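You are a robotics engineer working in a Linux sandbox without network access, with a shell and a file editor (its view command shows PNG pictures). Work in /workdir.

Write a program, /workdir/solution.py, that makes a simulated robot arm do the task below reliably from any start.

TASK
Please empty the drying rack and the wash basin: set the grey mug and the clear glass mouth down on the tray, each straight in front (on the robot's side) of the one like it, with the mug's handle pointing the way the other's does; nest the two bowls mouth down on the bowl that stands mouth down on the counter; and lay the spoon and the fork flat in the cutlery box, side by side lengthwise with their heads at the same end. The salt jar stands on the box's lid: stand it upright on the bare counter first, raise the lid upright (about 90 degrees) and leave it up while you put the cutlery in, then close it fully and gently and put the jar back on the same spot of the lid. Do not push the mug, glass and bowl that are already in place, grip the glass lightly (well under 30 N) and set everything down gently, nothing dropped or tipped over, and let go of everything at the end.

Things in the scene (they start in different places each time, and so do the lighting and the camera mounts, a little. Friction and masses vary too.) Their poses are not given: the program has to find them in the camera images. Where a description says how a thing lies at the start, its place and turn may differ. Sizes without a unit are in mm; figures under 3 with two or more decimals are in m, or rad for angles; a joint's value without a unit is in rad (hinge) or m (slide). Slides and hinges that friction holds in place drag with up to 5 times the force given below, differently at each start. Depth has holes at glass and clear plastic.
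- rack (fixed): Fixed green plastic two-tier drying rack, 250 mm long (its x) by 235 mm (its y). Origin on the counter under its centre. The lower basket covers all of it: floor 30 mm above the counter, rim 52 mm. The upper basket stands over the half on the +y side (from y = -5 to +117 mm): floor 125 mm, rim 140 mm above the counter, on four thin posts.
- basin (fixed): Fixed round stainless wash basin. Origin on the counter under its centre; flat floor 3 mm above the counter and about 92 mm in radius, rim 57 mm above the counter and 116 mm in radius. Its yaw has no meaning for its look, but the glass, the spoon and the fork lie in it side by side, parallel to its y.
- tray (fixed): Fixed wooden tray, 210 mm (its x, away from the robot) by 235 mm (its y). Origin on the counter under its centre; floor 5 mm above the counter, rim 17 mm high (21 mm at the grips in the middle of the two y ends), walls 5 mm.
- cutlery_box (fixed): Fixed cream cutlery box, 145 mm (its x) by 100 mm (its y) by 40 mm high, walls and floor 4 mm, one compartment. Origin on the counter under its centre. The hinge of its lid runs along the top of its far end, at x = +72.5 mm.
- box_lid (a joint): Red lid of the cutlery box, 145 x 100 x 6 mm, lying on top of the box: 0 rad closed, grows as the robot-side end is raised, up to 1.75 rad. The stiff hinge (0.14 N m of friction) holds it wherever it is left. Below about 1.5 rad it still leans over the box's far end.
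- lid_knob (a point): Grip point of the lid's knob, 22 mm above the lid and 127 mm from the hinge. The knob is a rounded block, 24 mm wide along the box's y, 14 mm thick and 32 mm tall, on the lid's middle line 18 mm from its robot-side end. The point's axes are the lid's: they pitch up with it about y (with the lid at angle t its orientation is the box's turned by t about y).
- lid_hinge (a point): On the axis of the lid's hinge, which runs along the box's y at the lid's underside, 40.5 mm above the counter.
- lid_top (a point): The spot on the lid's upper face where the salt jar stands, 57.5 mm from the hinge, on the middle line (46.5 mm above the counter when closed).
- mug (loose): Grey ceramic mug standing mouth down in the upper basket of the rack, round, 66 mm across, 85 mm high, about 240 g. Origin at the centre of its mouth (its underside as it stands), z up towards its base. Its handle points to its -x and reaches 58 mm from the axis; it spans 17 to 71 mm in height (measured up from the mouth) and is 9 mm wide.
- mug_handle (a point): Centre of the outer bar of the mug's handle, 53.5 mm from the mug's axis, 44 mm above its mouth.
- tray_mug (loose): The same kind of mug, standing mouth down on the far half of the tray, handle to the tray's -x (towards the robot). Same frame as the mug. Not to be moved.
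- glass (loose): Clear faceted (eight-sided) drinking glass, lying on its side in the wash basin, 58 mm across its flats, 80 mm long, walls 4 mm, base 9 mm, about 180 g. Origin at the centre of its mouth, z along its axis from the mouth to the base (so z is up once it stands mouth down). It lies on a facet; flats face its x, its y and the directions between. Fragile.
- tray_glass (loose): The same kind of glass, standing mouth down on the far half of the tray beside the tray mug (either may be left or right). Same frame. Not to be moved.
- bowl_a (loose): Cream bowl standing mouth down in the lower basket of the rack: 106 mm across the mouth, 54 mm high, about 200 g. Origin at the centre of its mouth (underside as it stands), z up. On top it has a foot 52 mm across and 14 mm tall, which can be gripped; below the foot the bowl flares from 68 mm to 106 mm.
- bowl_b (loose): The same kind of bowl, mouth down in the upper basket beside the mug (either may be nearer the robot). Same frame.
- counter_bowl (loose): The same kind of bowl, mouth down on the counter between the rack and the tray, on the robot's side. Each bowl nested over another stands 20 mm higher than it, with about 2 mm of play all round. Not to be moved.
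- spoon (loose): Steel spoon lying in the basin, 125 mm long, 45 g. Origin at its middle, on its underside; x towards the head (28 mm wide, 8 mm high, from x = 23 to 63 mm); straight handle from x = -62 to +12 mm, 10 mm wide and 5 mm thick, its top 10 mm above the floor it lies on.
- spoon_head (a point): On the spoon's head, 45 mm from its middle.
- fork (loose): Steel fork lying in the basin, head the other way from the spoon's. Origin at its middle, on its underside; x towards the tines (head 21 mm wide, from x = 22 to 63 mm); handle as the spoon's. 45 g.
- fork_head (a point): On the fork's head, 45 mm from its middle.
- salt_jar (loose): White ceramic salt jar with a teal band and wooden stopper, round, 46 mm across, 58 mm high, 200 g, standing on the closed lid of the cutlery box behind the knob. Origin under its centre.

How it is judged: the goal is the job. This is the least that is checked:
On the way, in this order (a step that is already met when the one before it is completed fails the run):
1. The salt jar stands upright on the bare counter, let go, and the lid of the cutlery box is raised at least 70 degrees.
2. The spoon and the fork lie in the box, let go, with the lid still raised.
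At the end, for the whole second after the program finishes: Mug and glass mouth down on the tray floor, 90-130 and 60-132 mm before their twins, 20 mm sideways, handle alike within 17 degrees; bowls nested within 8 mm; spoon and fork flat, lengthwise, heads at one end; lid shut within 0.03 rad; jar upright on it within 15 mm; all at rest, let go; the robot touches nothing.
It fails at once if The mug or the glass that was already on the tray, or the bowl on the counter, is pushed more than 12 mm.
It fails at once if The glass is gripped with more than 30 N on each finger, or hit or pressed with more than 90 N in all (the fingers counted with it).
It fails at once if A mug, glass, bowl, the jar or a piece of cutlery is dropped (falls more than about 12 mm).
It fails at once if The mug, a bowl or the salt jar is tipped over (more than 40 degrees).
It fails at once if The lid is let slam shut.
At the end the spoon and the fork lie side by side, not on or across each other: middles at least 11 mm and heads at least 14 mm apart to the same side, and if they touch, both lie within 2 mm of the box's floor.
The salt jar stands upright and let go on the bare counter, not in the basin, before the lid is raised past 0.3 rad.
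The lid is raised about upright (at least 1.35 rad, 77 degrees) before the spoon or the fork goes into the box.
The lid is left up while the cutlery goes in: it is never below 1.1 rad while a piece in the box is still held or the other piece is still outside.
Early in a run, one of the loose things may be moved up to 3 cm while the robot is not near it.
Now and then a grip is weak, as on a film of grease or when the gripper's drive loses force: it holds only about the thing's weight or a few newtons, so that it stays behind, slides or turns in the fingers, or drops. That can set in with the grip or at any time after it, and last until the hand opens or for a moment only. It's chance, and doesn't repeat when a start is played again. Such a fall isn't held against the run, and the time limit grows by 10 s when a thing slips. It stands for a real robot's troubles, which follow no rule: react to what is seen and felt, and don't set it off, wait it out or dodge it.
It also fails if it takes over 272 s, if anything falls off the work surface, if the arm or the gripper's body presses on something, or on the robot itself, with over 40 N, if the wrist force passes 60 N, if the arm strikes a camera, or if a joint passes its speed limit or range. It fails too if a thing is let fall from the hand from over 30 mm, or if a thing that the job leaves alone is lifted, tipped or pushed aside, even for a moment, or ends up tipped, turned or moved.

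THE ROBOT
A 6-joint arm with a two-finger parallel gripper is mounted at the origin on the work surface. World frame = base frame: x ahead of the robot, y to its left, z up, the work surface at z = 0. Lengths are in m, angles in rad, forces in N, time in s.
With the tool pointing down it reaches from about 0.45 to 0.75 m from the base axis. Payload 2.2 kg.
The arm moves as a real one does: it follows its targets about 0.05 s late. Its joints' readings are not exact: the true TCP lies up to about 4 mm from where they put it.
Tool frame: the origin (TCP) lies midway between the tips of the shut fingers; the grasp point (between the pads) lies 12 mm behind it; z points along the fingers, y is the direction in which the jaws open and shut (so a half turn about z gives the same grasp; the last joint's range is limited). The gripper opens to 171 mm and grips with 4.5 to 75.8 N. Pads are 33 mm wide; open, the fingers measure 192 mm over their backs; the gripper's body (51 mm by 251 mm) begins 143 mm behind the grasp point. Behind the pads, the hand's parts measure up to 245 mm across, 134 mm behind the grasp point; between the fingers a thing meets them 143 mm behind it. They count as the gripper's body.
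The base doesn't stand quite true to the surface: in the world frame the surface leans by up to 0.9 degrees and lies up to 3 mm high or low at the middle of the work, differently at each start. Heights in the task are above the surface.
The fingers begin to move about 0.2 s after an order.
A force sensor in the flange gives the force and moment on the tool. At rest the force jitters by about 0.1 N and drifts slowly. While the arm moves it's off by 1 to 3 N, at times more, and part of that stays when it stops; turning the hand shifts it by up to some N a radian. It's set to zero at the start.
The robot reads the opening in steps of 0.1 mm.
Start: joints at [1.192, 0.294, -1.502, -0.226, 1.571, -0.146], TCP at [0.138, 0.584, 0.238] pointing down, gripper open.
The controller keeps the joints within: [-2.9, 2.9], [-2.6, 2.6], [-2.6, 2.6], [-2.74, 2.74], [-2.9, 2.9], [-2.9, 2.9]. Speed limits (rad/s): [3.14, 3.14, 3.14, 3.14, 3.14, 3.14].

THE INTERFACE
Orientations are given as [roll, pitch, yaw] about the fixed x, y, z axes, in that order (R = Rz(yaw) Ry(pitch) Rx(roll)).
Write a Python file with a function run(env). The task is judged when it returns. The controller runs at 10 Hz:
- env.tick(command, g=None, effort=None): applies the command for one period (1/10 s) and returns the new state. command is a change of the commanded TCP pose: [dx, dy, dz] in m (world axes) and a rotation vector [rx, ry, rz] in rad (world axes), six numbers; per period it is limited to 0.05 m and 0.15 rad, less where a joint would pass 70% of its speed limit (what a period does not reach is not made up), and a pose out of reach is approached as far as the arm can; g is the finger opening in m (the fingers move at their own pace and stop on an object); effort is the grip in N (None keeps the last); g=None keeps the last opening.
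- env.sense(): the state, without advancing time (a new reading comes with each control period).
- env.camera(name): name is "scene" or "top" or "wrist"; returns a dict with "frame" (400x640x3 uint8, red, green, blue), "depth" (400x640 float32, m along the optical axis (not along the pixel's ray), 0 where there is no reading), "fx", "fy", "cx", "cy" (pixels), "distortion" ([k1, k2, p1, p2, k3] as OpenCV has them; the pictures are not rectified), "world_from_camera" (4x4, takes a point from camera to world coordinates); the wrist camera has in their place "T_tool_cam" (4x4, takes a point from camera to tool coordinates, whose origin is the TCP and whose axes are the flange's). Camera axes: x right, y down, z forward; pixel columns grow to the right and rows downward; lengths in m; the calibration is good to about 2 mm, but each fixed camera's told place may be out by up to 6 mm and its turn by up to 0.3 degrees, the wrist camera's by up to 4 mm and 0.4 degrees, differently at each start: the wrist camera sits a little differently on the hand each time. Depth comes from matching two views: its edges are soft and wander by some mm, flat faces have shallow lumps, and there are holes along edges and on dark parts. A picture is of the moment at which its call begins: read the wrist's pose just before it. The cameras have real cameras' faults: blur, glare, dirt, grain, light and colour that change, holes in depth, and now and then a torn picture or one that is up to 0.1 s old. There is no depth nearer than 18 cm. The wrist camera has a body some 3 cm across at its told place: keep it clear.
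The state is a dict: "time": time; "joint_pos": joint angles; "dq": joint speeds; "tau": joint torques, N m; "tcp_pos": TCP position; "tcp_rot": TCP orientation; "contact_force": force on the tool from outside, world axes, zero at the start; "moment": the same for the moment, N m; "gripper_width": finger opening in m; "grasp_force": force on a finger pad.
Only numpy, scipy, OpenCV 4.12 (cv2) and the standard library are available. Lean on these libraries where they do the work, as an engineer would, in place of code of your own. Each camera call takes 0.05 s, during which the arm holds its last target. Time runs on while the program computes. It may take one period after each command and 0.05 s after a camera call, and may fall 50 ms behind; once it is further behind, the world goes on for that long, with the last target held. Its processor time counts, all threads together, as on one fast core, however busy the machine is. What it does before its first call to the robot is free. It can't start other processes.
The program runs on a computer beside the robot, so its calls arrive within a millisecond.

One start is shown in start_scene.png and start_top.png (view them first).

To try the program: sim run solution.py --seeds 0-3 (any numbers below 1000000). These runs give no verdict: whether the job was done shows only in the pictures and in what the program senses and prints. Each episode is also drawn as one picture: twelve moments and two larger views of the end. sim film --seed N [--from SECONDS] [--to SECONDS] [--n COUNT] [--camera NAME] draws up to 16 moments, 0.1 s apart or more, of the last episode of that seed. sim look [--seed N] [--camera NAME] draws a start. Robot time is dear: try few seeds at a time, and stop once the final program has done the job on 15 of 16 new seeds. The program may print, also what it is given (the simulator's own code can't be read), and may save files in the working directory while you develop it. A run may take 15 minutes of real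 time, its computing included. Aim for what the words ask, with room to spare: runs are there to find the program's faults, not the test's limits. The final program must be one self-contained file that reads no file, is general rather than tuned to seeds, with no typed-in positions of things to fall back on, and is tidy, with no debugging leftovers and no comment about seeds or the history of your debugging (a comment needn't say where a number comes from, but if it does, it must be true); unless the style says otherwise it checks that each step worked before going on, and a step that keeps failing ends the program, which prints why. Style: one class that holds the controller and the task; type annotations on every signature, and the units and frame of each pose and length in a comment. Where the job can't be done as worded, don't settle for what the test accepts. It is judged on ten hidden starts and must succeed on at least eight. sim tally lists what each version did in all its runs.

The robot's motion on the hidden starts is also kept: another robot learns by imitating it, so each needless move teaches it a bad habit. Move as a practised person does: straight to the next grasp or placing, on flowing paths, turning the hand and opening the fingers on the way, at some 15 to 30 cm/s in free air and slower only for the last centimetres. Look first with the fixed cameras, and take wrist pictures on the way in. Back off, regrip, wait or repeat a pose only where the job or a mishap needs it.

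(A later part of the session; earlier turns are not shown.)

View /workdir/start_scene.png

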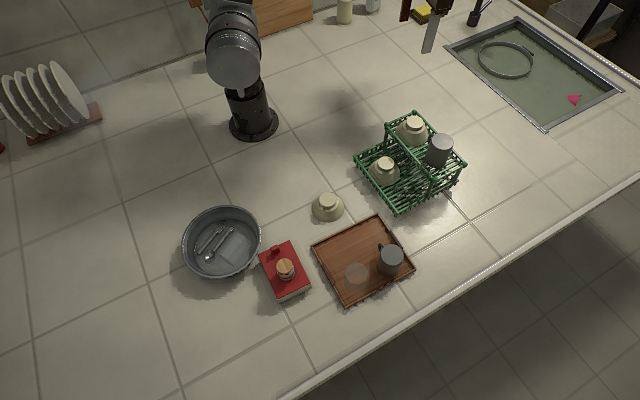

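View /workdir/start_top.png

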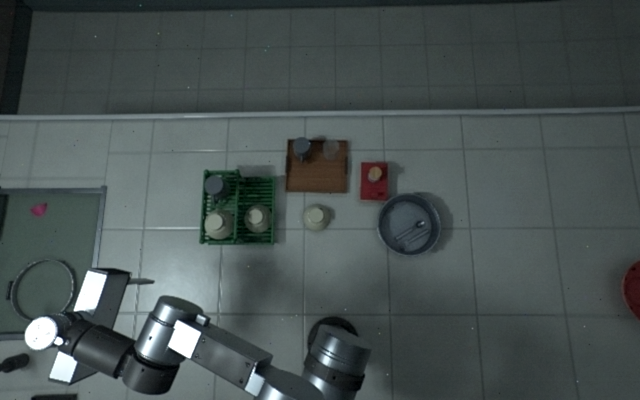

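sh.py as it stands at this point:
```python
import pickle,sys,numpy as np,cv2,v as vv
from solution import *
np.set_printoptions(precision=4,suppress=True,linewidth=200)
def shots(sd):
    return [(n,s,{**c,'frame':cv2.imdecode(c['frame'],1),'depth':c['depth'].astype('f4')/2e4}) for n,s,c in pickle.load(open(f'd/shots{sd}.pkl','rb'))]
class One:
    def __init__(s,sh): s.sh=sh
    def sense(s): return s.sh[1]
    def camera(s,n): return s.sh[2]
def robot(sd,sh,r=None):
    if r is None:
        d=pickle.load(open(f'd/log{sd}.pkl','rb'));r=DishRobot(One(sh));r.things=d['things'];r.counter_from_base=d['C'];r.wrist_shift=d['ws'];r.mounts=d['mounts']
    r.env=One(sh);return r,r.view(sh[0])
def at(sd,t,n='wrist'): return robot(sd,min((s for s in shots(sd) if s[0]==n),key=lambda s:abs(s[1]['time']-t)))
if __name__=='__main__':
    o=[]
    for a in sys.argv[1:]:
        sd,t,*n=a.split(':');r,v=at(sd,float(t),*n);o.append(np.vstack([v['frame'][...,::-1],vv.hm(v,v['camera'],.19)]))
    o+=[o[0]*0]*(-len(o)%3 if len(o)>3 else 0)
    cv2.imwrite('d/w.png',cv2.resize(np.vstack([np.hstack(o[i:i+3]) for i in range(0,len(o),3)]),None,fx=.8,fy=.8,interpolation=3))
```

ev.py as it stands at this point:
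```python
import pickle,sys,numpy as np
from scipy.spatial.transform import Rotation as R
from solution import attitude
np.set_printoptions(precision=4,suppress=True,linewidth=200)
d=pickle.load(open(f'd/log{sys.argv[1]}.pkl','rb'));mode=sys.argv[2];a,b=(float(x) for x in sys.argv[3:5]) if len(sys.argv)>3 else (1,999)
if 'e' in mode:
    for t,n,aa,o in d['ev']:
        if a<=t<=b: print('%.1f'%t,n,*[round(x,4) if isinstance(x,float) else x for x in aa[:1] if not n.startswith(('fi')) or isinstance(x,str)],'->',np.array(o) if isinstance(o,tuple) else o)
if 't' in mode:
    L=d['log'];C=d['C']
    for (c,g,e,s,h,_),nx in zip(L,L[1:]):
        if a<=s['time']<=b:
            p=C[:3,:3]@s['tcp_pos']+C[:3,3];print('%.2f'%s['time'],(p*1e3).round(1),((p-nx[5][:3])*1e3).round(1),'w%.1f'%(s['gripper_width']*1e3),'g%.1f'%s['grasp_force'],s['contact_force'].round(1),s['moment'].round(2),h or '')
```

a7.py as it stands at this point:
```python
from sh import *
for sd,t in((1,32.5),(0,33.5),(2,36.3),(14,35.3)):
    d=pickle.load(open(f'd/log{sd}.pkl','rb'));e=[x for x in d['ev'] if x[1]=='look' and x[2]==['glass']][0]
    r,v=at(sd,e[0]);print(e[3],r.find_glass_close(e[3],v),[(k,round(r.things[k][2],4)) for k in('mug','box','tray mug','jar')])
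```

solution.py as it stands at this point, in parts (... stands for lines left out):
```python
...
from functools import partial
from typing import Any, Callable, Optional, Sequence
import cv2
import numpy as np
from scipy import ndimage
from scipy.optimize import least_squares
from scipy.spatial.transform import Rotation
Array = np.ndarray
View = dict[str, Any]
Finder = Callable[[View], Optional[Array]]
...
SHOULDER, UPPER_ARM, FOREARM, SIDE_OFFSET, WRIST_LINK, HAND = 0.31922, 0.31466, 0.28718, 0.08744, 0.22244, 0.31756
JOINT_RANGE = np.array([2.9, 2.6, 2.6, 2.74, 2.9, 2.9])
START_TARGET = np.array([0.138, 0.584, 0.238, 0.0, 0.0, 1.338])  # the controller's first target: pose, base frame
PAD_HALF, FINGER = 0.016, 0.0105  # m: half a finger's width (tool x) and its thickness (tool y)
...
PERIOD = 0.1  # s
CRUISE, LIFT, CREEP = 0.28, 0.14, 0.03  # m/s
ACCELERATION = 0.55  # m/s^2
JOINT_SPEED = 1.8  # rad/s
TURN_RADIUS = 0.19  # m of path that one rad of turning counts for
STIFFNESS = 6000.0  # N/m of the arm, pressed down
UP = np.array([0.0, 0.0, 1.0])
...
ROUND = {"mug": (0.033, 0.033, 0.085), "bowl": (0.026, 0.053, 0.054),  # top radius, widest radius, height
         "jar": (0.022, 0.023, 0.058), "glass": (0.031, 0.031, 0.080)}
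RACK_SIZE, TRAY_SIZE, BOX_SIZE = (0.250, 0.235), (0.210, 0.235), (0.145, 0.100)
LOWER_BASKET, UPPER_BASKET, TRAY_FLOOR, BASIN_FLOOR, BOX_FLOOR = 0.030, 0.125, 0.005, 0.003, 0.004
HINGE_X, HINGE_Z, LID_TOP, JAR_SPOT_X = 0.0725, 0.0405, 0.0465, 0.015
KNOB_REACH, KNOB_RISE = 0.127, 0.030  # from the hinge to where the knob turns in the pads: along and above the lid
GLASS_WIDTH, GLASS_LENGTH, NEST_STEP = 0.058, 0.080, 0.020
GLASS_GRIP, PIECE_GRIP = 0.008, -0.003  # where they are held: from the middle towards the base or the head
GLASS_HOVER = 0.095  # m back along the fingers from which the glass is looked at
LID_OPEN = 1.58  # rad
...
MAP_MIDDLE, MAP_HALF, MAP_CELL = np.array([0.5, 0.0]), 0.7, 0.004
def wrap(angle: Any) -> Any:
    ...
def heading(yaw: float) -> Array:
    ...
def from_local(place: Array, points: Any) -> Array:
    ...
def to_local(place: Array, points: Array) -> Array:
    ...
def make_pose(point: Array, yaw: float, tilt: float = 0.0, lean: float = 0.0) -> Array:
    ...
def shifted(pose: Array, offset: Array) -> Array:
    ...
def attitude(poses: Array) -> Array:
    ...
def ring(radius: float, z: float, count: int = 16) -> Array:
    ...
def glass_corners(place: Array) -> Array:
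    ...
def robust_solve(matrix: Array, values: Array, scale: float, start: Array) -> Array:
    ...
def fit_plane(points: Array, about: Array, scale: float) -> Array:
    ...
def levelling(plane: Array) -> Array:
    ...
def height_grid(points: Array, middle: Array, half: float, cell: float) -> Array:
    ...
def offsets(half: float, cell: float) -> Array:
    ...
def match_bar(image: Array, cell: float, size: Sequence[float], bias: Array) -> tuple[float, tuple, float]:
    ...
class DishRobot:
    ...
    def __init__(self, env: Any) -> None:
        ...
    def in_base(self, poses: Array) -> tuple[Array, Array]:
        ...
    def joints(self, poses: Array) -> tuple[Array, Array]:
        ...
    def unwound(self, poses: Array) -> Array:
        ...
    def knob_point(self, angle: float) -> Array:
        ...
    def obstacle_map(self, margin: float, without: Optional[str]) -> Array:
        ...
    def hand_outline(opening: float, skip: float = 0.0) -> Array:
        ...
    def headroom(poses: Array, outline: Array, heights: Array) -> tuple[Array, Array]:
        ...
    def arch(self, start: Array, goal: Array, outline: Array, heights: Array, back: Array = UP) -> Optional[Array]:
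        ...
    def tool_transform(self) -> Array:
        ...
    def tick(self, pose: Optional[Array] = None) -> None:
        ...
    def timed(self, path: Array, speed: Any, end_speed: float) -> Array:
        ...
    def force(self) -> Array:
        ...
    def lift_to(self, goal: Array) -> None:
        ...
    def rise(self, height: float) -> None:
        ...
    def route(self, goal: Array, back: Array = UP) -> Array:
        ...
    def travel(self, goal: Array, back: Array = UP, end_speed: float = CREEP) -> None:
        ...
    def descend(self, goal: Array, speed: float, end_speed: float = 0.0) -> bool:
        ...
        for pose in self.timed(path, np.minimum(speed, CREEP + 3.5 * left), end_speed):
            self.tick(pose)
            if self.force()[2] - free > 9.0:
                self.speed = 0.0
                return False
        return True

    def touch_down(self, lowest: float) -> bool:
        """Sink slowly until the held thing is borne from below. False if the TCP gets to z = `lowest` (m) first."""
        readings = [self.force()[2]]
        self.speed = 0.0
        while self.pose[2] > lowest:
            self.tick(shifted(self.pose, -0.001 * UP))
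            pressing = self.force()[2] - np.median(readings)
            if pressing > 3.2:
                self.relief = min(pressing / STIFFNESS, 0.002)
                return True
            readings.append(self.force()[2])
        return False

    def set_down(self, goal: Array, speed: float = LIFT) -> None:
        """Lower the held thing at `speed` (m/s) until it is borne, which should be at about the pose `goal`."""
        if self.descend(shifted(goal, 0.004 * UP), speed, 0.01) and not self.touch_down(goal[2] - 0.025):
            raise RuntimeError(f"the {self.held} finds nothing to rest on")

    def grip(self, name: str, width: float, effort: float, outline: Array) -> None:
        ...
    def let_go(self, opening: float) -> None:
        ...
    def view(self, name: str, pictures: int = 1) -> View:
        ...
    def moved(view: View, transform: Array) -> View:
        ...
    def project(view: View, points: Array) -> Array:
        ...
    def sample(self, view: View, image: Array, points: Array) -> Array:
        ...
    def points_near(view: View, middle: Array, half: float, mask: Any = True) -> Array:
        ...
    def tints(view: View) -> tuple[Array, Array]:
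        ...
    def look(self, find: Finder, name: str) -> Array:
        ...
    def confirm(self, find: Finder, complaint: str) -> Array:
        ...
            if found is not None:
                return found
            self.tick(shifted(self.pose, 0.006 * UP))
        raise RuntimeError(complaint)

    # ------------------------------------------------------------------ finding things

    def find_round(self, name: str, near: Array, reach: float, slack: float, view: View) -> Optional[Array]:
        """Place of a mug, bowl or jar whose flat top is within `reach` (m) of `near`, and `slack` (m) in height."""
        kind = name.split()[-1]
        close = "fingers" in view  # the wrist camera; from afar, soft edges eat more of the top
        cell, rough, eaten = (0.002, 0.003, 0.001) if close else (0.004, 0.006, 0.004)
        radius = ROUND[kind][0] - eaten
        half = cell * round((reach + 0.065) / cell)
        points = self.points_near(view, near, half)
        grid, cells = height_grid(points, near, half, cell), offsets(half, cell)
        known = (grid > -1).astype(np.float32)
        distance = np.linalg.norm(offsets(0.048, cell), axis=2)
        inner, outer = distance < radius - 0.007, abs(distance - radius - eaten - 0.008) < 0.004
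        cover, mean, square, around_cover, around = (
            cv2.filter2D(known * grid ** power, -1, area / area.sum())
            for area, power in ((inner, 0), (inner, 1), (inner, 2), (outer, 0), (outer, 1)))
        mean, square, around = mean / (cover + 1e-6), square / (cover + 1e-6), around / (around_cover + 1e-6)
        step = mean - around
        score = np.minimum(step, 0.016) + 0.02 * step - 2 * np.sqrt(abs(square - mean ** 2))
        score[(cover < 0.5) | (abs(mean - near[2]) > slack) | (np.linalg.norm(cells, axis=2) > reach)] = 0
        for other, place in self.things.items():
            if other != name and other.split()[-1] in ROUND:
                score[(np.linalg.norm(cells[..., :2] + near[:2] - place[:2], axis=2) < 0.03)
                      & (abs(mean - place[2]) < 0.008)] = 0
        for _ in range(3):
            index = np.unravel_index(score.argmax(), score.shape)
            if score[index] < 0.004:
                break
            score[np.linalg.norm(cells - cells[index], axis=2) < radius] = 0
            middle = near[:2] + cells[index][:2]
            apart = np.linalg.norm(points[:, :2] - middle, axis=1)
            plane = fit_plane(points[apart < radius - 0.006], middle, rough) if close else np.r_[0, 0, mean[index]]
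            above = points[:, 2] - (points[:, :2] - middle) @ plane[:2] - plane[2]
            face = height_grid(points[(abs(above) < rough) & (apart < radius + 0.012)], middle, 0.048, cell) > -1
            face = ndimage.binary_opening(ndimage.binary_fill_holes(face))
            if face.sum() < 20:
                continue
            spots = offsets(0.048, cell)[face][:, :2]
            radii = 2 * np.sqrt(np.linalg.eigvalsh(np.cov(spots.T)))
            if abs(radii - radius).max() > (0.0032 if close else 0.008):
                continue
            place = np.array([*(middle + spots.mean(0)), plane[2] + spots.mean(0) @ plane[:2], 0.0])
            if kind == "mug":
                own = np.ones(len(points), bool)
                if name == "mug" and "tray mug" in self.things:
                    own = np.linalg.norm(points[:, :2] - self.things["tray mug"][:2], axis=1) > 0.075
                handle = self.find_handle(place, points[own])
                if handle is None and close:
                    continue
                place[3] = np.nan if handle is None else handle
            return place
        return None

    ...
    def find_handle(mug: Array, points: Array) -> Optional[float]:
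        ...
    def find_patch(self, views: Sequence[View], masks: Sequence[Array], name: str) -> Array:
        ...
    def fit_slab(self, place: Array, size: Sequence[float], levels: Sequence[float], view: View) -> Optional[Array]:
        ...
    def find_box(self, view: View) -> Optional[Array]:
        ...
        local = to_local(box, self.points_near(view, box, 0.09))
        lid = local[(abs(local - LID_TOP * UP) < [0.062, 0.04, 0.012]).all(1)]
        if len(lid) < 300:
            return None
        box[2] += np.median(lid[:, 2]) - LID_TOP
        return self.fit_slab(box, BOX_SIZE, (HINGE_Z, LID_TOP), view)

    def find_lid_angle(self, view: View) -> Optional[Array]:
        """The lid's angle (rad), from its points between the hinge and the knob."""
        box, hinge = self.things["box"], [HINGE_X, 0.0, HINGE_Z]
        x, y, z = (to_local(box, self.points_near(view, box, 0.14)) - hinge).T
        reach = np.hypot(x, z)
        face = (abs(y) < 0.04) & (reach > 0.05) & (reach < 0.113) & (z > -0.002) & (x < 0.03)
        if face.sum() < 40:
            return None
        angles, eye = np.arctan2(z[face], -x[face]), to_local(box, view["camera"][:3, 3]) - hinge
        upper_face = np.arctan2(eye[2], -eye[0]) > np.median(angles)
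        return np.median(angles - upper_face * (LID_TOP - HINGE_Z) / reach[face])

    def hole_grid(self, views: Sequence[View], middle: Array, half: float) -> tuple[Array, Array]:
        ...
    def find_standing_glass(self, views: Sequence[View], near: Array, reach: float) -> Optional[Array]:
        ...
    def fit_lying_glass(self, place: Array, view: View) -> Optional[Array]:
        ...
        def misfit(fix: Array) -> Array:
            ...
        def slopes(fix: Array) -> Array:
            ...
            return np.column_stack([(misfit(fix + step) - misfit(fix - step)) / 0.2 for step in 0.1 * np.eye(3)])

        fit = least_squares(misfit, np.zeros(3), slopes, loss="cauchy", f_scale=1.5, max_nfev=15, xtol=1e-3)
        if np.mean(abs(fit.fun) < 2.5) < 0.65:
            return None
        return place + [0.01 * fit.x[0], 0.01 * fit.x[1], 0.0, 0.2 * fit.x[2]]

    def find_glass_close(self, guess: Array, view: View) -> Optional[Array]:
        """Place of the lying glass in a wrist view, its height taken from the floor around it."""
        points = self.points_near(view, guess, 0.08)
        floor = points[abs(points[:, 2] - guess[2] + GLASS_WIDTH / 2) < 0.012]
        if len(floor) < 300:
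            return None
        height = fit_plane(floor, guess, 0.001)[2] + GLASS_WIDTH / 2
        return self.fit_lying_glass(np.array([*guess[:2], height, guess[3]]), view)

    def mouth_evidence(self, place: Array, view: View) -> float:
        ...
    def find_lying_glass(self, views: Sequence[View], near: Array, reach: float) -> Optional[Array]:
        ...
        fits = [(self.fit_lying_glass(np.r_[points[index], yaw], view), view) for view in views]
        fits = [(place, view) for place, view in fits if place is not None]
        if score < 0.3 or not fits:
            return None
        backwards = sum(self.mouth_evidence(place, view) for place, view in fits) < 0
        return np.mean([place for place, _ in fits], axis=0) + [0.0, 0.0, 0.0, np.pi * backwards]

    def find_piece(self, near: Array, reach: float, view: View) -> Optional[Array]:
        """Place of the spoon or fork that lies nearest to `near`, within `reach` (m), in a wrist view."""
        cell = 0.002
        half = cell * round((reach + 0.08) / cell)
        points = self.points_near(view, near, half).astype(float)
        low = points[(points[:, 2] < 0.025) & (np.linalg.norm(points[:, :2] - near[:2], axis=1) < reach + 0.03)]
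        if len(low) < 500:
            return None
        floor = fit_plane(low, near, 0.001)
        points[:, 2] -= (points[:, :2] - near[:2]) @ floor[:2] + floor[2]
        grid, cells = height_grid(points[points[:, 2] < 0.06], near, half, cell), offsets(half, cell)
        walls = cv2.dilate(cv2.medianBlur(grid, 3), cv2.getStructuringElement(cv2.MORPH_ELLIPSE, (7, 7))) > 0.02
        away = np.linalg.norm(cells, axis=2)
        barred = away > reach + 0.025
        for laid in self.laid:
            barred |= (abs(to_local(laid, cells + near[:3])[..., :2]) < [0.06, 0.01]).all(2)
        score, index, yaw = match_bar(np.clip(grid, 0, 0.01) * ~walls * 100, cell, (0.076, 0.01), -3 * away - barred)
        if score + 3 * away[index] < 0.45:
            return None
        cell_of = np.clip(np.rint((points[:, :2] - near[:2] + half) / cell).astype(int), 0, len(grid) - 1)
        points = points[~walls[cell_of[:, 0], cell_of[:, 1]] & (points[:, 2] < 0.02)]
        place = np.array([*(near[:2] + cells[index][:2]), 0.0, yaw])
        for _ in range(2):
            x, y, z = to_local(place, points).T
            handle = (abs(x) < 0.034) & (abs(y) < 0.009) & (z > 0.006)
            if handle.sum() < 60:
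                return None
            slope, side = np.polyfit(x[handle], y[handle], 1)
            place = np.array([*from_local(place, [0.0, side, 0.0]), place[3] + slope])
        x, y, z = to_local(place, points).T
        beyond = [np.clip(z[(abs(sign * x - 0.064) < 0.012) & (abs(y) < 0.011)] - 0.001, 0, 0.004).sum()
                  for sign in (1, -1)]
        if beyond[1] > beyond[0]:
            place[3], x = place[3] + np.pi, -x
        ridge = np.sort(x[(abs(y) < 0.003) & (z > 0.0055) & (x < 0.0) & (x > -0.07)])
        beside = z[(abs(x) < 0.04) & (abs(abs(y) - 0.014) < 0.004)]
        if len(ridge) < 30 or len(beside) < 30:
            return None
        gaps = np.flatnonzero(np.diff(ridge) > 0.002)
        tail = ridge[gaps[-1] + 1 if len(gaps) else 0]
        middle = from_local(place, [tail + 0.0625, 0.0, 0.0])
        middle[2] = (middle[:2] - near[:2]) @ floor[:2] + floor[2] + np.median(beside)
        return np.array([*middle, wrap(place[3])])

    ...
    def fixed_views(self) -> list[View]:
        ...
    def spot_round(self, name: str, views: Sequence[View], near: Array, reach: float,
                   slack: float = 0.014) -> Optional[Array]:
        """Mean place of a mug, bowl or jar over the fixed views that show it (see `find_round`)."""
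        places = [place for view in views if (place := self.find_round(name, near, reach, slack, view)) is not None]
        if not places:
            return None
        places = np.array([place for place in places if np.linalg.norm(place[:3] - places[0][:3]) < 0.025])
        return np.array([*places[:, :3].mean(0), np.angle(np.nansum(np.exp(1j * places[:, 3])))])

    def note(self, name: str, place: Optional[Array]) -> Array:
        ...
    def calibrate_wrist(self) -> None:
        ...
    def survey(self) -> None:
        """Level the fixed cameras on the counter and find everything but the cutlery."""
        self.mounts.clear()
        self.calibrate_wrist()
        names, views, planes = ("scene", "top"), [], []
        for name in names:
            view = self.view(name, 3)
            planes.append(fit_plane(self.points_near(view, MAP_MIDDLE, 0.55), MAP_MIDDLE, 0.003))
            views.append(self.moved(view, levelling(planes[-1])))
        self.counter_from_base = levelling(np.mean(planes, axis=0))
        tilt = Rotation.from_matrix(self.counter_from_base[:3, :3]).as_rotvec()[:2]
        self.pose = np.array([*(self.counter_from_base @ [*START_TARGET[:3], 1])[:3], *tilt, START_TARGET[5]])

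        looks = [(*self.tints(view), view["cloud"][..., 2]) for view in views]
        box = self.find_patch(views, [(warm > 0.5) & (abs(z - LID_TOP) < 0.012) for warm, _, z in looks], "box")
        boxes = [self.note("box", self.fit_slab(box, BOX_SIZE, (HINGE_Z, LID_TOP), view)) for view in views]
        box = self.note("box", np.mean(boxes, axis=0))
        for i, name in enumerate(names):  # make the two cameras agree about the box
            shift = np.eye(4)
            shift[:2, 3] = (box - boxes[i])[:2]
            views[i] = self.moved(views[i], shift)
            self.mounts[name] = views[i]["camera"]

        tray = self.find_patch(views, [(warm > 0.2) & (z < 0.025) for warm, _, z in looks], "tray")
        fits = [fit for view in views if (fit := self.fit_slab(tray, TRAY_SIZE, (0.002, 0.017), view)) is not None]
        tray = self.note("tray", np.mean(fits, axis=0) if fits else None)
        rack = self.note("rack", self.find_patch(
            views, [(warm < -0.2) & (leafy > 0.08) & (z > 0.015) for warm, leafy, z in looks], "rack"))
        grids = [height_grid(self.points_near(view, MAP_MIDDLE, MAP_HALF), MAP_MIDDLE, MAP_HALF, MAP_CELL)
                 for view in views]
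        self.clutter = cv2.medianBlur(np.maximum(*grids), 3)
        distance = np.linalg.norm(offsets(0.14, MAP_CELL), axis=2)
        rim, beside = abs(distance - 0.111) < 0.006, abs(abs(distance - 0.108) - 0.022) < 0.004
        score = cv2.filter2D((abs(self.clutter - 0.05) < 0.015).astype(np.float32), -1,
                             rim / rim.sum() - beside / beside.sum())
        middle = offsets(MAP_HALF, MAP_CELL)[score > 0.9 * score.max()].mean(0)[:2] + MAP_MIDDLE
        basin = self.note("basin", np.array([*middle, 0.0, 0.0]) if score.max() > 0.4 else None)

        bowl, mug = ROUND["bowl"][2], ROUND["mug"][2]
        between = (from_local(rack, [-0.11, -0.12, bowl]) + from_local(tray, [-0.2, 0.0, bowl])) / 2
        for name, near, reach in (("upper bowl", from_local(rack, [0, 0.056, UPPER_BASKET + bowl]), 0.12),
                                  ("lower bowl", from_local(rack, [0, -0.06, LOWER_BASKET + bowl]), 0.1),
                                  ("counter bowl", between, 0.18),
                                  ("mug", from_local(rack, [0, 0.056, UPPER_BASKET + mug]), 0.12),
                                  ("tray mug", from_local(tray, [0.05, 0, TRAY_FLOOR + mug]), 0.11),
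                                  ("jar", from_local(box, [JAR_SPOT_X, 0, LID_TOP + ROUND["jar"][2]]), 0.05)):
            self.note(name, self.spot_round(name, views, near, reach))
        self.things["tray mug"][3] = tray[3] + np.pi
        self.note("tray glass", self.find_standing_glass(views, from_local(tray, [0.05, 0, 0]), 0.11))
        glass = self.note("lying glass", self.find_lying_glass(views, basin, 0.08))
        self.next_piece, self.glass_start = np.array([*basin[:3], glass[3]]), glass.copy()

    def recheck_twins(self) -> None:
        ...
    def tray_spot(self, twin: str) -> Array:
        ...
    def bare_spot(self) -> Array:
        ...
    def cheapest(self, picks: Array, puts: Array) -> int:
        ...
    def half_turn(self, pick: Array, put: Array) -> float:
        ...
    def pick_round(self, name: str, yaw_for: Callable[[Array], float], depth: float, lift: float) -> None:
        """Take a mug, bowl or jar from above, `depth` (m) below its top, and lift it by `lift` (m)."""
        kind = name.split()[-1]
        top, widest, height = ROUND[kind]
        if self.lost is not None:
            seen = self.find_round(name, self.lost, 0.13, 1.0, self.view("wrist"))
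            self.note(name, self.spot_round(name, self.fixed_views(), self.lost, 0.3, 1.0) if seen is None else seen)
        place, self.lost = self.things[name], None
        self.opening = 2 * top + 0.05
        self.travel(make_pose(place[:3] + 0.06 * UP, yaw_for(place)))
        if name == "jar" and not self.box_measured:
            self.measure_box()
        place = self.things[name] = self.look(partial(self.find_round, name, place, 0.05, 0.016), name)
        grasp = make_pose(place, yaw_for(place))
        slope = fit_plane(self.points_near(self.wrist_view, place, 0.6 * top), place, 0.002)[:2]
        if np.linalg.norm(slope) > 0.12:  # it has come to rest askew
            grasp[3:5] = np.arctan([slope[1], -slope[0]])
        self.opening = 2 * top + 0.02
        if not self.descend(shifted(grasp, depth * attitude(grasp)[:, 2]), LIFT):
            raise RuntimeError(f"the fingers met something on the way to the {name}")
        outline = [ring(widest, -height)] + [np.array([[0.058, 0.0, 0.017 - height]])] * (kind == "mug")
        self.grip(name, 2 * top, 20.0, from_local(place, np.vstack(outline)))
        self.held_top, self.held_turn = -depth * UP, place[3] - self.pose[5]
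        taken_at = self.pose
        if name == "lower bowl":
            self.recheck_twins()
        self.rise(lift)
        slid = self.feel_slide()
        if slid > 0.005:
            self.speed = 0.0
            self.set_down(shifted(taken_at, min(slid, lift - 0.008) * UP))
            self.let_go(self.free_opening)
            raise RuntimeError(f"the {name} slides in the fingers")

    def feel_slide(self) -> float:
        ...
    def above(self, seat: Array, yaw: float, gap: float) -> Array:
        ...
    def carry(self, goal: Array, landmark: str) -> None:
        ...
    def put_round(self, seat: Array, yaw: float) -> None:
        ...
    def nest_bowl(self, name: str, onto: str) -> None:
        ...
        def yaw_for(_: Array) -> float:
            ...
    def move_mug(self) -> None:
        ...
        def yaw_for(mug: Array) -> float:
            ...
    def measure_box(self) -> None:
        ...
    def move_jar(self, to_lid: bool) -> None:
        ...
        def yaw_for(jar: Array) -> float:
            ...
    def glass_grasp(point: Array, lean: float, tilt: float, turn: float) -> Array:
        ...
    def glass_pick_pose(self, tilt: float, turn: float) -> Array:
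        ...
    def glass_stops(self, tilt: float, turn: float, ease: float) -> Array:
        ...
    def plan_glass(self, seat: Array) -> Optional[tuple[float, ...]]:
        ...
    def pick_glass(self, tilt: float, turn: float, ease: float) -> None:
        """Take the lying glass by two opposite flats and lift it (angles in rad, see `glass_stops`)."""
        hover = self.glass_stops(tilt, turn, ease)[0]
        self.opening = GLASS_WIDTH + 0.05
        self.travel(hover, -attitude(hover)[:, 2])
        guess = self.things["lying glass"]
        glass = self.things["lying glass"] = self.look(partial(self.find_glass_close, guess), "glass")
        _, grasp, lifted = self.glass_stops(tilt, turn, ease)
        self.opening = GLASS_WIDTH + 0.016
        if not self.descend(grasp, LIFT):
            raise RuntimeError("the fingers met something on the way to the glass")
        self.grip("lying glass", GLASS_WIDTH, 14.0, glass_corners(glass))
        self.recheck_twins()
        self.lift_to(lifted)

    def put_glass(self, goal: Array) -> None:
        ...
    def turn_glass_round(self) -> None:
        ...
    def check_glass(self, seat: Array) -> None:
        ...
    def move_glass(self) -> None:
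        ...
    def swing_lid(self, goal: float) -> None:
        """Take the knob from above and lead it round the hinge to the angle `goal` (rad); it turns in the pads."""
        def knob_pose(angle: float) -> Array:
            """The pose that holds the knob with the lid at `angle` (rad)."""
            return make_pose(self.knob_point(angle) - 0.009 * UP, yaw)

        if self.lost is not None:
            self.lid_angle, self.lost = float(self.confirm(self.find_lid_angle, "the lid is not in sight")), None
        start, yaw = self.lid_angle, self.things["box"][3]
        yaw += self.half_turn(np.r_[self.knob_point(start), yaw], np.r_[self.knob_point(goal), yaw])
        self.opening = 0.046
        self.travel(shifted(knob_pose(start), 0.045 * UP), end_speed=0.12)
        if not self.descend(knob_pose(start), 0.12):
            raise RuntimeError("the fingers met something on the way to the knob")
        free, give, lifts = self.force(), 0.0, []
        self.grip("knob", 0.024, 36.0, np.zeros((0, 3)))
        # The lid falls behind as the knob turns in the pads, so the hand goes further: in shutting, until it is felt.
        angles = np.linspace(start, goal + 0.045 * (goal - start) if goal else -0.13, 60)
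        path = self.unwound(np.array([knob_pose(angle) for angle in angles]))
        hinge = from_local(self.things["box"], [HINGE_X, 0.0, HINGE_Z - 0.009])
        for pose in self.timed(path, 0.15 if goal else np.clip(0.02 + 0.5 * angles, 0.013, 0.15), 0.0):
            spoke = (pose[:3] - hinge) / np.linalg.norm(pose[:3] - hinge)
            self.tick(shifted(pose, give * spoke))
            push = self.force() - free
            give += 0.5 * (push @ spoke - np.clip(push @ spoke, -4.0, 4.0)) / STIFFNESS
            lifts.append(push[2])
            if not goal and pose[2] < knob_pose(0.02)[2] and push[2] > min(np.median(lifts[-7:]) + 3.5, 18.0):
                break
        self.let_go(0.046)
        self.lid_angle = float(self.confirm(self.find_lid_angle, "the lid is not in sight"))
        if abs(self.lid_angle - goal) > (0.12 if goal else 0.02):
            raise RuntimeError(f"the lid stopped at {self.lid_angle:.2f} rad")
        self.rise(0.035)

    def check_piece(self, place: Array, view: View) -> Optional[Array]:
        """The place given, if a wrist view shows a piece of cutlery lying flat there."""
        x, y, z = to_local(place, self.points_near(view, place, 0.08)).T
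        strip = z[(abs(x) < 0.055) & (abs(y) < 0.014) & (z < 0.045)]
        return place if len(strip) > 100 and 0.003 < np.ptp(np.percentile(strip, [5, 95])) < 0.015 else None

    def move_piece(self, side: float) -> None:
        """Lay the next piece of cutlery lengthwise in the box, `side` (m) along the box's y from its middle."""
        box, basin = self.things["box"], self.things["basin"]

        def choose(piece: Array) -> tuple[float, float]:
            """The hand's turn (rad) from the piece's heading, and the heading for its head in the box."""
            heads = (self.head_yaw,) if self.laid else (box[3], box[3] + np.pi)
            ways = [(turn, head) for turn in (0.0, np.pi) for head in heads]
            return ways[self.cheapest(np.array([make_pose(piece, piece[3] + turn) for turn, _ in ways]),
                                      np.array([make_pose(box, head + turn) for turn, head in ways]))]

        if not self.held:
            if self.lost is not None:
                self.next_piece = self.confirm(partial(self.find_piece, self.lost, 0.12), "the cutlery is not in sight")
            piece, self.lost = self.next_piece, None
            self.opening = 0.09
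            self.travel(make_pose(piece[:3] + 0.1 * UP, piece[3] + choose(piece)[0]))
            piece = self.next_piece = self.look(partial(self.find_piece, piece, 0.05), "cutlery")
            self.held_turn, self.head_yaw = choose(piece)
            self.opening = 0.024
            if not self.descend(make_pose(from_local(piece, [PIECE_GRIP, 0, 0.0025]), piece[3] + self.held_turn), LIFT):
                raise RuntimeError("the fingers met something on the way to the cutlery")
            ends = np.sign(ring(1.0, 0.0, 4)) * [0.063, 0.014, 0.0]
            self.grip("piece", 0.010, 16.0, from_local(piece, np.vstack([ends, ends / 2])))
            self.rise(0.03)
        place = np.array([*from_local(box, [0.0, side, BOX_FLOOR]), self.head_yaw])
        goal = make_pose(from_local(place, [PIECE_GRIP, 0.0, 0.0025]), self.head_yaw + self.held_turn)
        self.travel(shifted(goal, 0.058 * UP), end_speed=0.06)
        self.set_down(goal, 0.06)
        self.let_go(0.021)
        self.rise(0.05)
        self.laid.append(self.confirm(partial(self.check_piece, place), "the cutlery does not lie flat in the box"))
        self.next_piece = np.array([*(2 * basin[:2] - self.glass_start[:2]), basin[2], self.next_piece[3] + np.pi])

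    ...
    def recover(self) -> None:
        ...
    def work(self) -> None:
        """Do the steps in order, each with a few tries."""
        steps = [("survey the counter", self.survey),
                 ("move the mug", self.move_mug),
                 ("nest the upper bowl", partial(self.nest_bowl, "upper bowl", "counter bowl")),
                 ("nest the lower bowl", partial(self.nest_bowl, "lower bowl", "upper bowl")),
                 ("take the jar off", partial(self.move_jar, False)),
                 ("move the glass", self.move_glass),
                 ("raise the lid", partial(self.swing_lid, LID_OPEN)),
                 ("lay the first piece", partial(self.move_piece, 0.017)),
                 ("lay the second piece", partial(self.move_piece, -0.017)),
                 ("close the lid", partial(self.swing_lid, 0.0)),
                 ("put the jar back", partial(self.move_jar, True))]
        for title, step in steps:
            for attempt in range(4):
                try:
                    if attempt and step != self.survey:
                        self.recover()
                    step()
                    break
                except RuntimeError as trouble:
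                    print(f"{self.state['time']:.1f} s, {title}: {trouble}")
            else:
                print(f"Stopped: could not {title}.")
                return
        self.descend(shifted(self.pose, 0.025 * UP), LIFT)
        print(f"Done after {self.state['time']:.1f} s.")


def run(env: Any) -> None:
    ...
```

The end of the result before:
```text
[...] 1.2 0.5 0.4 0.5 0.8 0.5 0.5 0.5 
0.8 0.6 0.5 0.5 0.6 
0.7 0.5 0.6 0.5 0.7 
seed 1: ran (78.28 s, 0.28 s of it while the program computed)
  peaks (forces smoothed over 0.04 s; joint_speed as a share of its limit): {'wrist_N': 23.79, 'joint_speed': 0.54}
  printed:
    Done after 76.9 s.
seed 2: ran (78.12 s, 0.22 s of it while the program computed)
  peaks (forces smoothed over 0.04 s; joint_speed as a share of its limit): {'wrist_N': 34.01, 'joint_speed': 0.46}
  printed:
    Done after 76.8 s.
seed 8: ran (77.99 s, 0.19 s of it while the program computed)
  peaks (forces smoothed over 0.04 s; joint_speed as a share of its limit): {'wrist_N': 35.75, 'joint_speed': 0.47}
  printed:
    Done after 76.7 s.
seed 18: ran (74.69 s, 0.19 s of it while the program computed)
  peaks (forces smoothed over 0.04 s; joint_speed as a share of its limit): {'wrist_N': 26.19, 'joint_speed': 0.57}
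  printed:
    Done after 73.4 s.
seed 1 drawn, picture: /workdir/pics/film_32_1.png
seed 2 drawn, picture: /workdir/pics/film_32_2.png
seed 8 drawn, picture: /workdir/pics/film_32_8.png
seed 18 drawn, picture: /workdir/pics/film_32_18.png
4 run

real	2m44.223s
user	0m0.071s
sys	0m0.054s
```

```bash
cd /workdir; cat > rp.py <<'E'
from sh import *
rows=[]
for sd in sys.argv[1:]:
    d=pickle.load(open(f'd/log{sd}.pkl','rb'));L=d['log'];E=d['ev'];T=d['things'];t=np.array([l[3]['time'] for l in L]);F=np.array([l[3]['contact_force'] for l in L])
    td=['%s%+.0f'%(L[np.searchsorted(t,e[0]-.01)][4].split()[-1][0],(L[np.searchsorted(t,e[0]-.01)][5][2]-e[2][0]-.025)*1e3) for e in E if e[1]=='touch_down' and e[3] is True]
    dF=np.linalg.norm(F-ndimage.median_filter(F,(31,1)),axis=1);pk=[(round(float(t[i]),1),L[i-2][4],int(dF[i])) for i in range(len(t)) if dF[i]>9 and dF[i]==dF[max(0,i-10):i+10].max()]
    print(sd,'touch',*td,'| early',[round(e[0],1) for e in E if e[1]=='descend' and e[3] is False],'lid',[None if e[3] is None else round(float(e[3]),3) for e in E if e[1]=='find_lid_angle'],'none',[(round(e[0]),e[1][5:]) for e in E if e[3] is None and e[1] in('find_round','find_piece','find_box','find_glass_close','check_piece') and e[0]>1],'F',pk)
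    if 'glass' in T:
        f=lambda a,b:((to_local(T['tray'],T[a][:3])-to_local(T['tray'],T[b][:3]))*1e3).round().astype(int)
        print('    mug',f('mug','tray mug'),'%.2f'%wrap(T['mug'][3]-T['tray mug'][3]),'bowls',f('upper bowl','counter bowl'),f('lower bowl','counter bowl'),'jar',(to_local(T['box'],T['jar'][:3])*1e3).round()[:2]-[15,0])
    S=[s for s in shots(sd) if s[0]=='wrist'];r=None;o=[]
    def crop(tt,p,pts=None,k=90):
        global r
        r,v=robot(sd,min(S,key=lambda s:abs(s[1]['time']-tt)),r);im=v['frame'][...,::-1].copy();im=cv2.convertScaleAbs(im,alpha=110/im.mean())
        if pts is not None:
            im[v['depth']==0]//=2;cv2.polylines(im,[cv2.convexHull(r.project(v,pts)).round().astype(np.int32)],True,(0,255,255))
        o.append(cv2.resize(cv2.getRectSubPix(im,(2*k,2*k),tuple(map(float,r.project(v,p[None])[0]))),(250,250)))
    for e in [e for e in E if e[1]=='look' and e[2]==['glass'] and not isinstance(e[3],str)][-1:]: crop(e[0],e[3][:3],glass_corners(e[3]),70)
    for e in [e for e in E if e[1]=='check_piece'][-2:]: crop(e[0],T['box'][:3],None,110)
    o+=[np.zeros((250,250,3),np.uint8)]*(3-len(o))
    import glob,os
    fm=cv2.imread(max(glob.glob(f'pics/film_*_{sd}.png'),key=os.path.getmtime));o+=[cv2.resize(fm[675:,:600],(333,250),interpolation=3),cv2.resize(fm[810:1000,740:1090],(460,250))]
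    im=np.hstack(o);cv2.putText(im,sd,(5,20),0,.7,(0,0,255),2);rows.append(im)
cv2.imwrite('d/w.png',np.vstack(rows))
E
python3 rp.py 1 2 8 18; python3 ev.py 8 t 66 70 | grep -B30 -A3 knob | tail -32
```

View /workdir/d/w.png

```text
1 touch m+3 b-1 b+0 j-0 g-12 p-1 p+0 j+0 | early [] lid [1.572, -0.003] none [] F [(44.8, None, 13), (46.2, 'knob', 11), (67.5, 'knob', 17), (69.8, 'knob', 17)]
    mug [-103   -1    0] 0.01 bowls [ 0  2 20] [ 1  2 40] jar [ 1. -0.]
2 touch m-3 b-1 b-1 j+1 g+0 p+0 p-1 j+0 | early [] lid [1.563, -0.005] none [] F [(45.2, None, 16), (46.7, 'knob', 12), (55.4, None, 20), (63.5, 'piece', 9), (67.4, 'knob', 15), (69.7, 'knob', 26)]
    mug [-105    0    0] 0.01 bowls [-1  2 20] [-1  2 39] jar [ 1. -1.]
8 touch m+2 b-1 b-1 j-1 g-4 p-1 p-1 j-1 | early [] lid [1.587, -0.007] none [] F [(41.2, None, 9), (44.2, None, 11), (45.7, 'knob', 9), (53.7, None, 10), (63.6, None, 19), (67.2, 'knob', 14), (69.5, 'knob', 28)]
    mug [-106   -2    0] -0.01 bowls [-1  2 20] [ 0  2 39] jar [ 1. -1.]
18 touch b-1 b-1 j-0 g+1 p+0 p-1 j+0 | early [7.4] lid [1.557, -0.005] none [] F [(7.4, 'mug', 15), (42.1, None, 13), (43.3, 'knob', 11), (64.0, 'knob', 13), (66.3, 'knob', 19)]
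    mug [-105   -1    0] -0.00 bowls [ 0  2 19] [ 0  3 39] jar [ 0. -1.]
66.49 [ 694.1 -266.1  161. ] [1.3 2.2 0.3] w23.8 g36.0 [-2.2 12.5  2.1] [ 1.42  0.32 -0.01] 
66.59 [ 694.1 -266.1  161. ] [1.3 2.2 0.3] w23.8 g36.0 [-2.3 11.4  0.5] [ 0.97  0.32 -0.02] 
66.69 [ 693.3 -266.   161.3] [ 4.1  2.1 -0.4] w23.8 g36.0 [ 2.3 12.7 -0.3] [ 0.94 -1.11  0.04] knob
66.79 [ 687.3 -266.   162.4] [ 7.2  1.9 -0.9] w23.8 g36.0 [ 4.3 12.3 -3.1] [ 0.68 -2.01  0.03] knob
66.89 [ 675.1 -265.8  163.8] [ 8.9  1.7 -0.8] w23.8 g36.0 [ 5.5  9.8 -4.5] [ 0.51 -2.01  0.08] knob
66.99 [ 659.4 -265.6  164.4] [8.2 1.5 0. ] w23.8 g36.0 [ 3.  10.2 -7. ] [ 0.31 -2.12  0.15] knob
67.09 [ 644.3 -265.3  163.5] [7.9 1.3 1.3] w23.8 g36.0 [ 4.6  8.8 -8.5] [ 0.19 -2.34  0.19] knob
67.19 [ 630.5 -265.1  161.3] [8.4 1.1 3.2] w23.8 g39.8 [ 8.6  8.  -7.8] [ 0.02 -3.04  0.26] knob
67.29 [ 617.4 -265.   157.5] [9.  0.9 5.1] w23.8 g39.9 [ 7.1 10.3 -5.2] [ 0.2  -3.01  0.24] knob
67.39 [ 605.  -264.8  152.5] [9.6 0.7 7.2] w23.8 g39.0 [ 5.8  9.  -0.9] [ 0.61 -2.48  0.21] knob
67.49 [ 593.2 -264.7  146.2] [10.1  0.4  9.1] w23.8 g37.7 [ 2.5 14.6  5.4] [ 1.27 -1.47  0.16] knob
67.59 [ 581.8 -264.6  138.3] [ 9.9  0.2 10.8] w23.8 g36.2 [-3.9 15.4 12.3] [2.21 0.29 0.13] knob
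67.69 [ 570.6 -264.5  128.2] [ 9.2  0.1 11.1] w23.8 g36.0 [-7.6 17.7 13.9] [2.34 0.98 0.1 ] knob
67.79 [ 559.8 -264.3  116.2] [ 8.  -0.  10.6] w23.8 g36.0 [-5.  14.2 10.9] [1.99 0.66 0.07] knob
67.89 [ 551.  -264.1  104. ] [ 6.8 -0.1 11. ] w23.8 g36.0 [-6.5 15.7  8.4] [1.99 0.7  0.07] knob
67.99 [ 544.  -264.    91.9] [ 4.9 -0.1  9.1] w23.8 g36.0 [-4.4 15.1  6.7] [1.6  0.4  0.03] knob
68.09 [ 539.6 -263.9   82.4] [ 3.2 -0.1  6.8] w23.8 g36.0 [-5.8 14.8  6.7] [1.58 0.58 0.03] knob
68.19 [ 537.2 -263.9   76.1] [ 2.7 -0.1  5.6] w23.8 g36.0 [-6.1 14.6  5.8] [1.65 0.77 0.02] knob
68.29 [ 535.9 -263.9   71.9] [ 2.5 -0.1  4.9] w23.8 g36.0 [-6.1 15.   6. ] [1.67 0.76 0.02] knob
68.39 [ 535.2 -263.9   69.3] [ 2.5 -0.1  4.5] w23.8 g36.0 [-6.  14.3  5. ] [1.67 0.7  0.01] knob
68.49 [ 534.7 -263.9   67.6] [ 2.7 -0.1  4.7] w23.8 g36.0 [-6.6 14.4  5.8] [1.8  0.85 0.01] knob
68.59 [ 534.3 -263.8   66. ] [ 2.7 -0.1  4.4] w23.8 g36.0 [-6.5 14.   5.5] [1.7  0.58 0.02] knob
68.69 [ 534.1 -263.8   65. ] [ 2.9 -0.2  4.6] w23.8 g36.0 [-5.8 14.1  5. ] [1.76 0.6  0.02] knob
68.79 [ 533.8 -263.9   63.8] [ 3.  -0.2  4.8] w23.8 g36.0 [-5.8 14.4  6. ] [1.77 0.53 0.01] knob
68.89 [ 533.5 -263.8   62.6] [ 3.1 -0.2  4.8] w23.8 g36.0 [-5.6 14.4  5. ] [1.75 0.44 0.02] knob
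68.99 [ 533.2 -263.8   61.3] [ 3.1 -0.2  4.8] w23.8 g36.0 [-4.7 14.6  5.7] [ 1.75  0.41 -0.01] knob
69.09 [ 532.9 -263.8   60. ] [ 3.1 -0.2  4.8] w23.8 g36.0 [-5.1 15.   5.1] [1.74 0.43 0.01] knob
69.19 [ 532.6 -263.8   58.6] [ 3.  -0.2  4.7] w23.8 g36.0 [-4.8 14.4  4.5] [1.74 0.45 0.  ] knob
69.29 [ 532.6 -264.    58.2] [ 3.2 -0.3  5.6] w23.8 g36.0 [-16.3  21.7  22.3] [3.73 3.6  0.06] knob
69.39 [ 532.7 -264.    58.1] [ 3.3 -0.4  5.5] w23.8 g36.0 [-20.   23.8  27. ] [4.3  4.49 0.08] 
69.49 [ 532.7 -264.    58.1] [ 3.3 -0.4  5.5] w23.8 g36.0 [-20.1  23.8  26.8] [4.34 4.52 0.06] 
69.59 [ 530.4 -266.4   56.3] [ 1.  -2.7  3.7] w31.6 g0.0 [-3.9  7.2 -1.3] [-0.11  0.22 -0.1 ]
```

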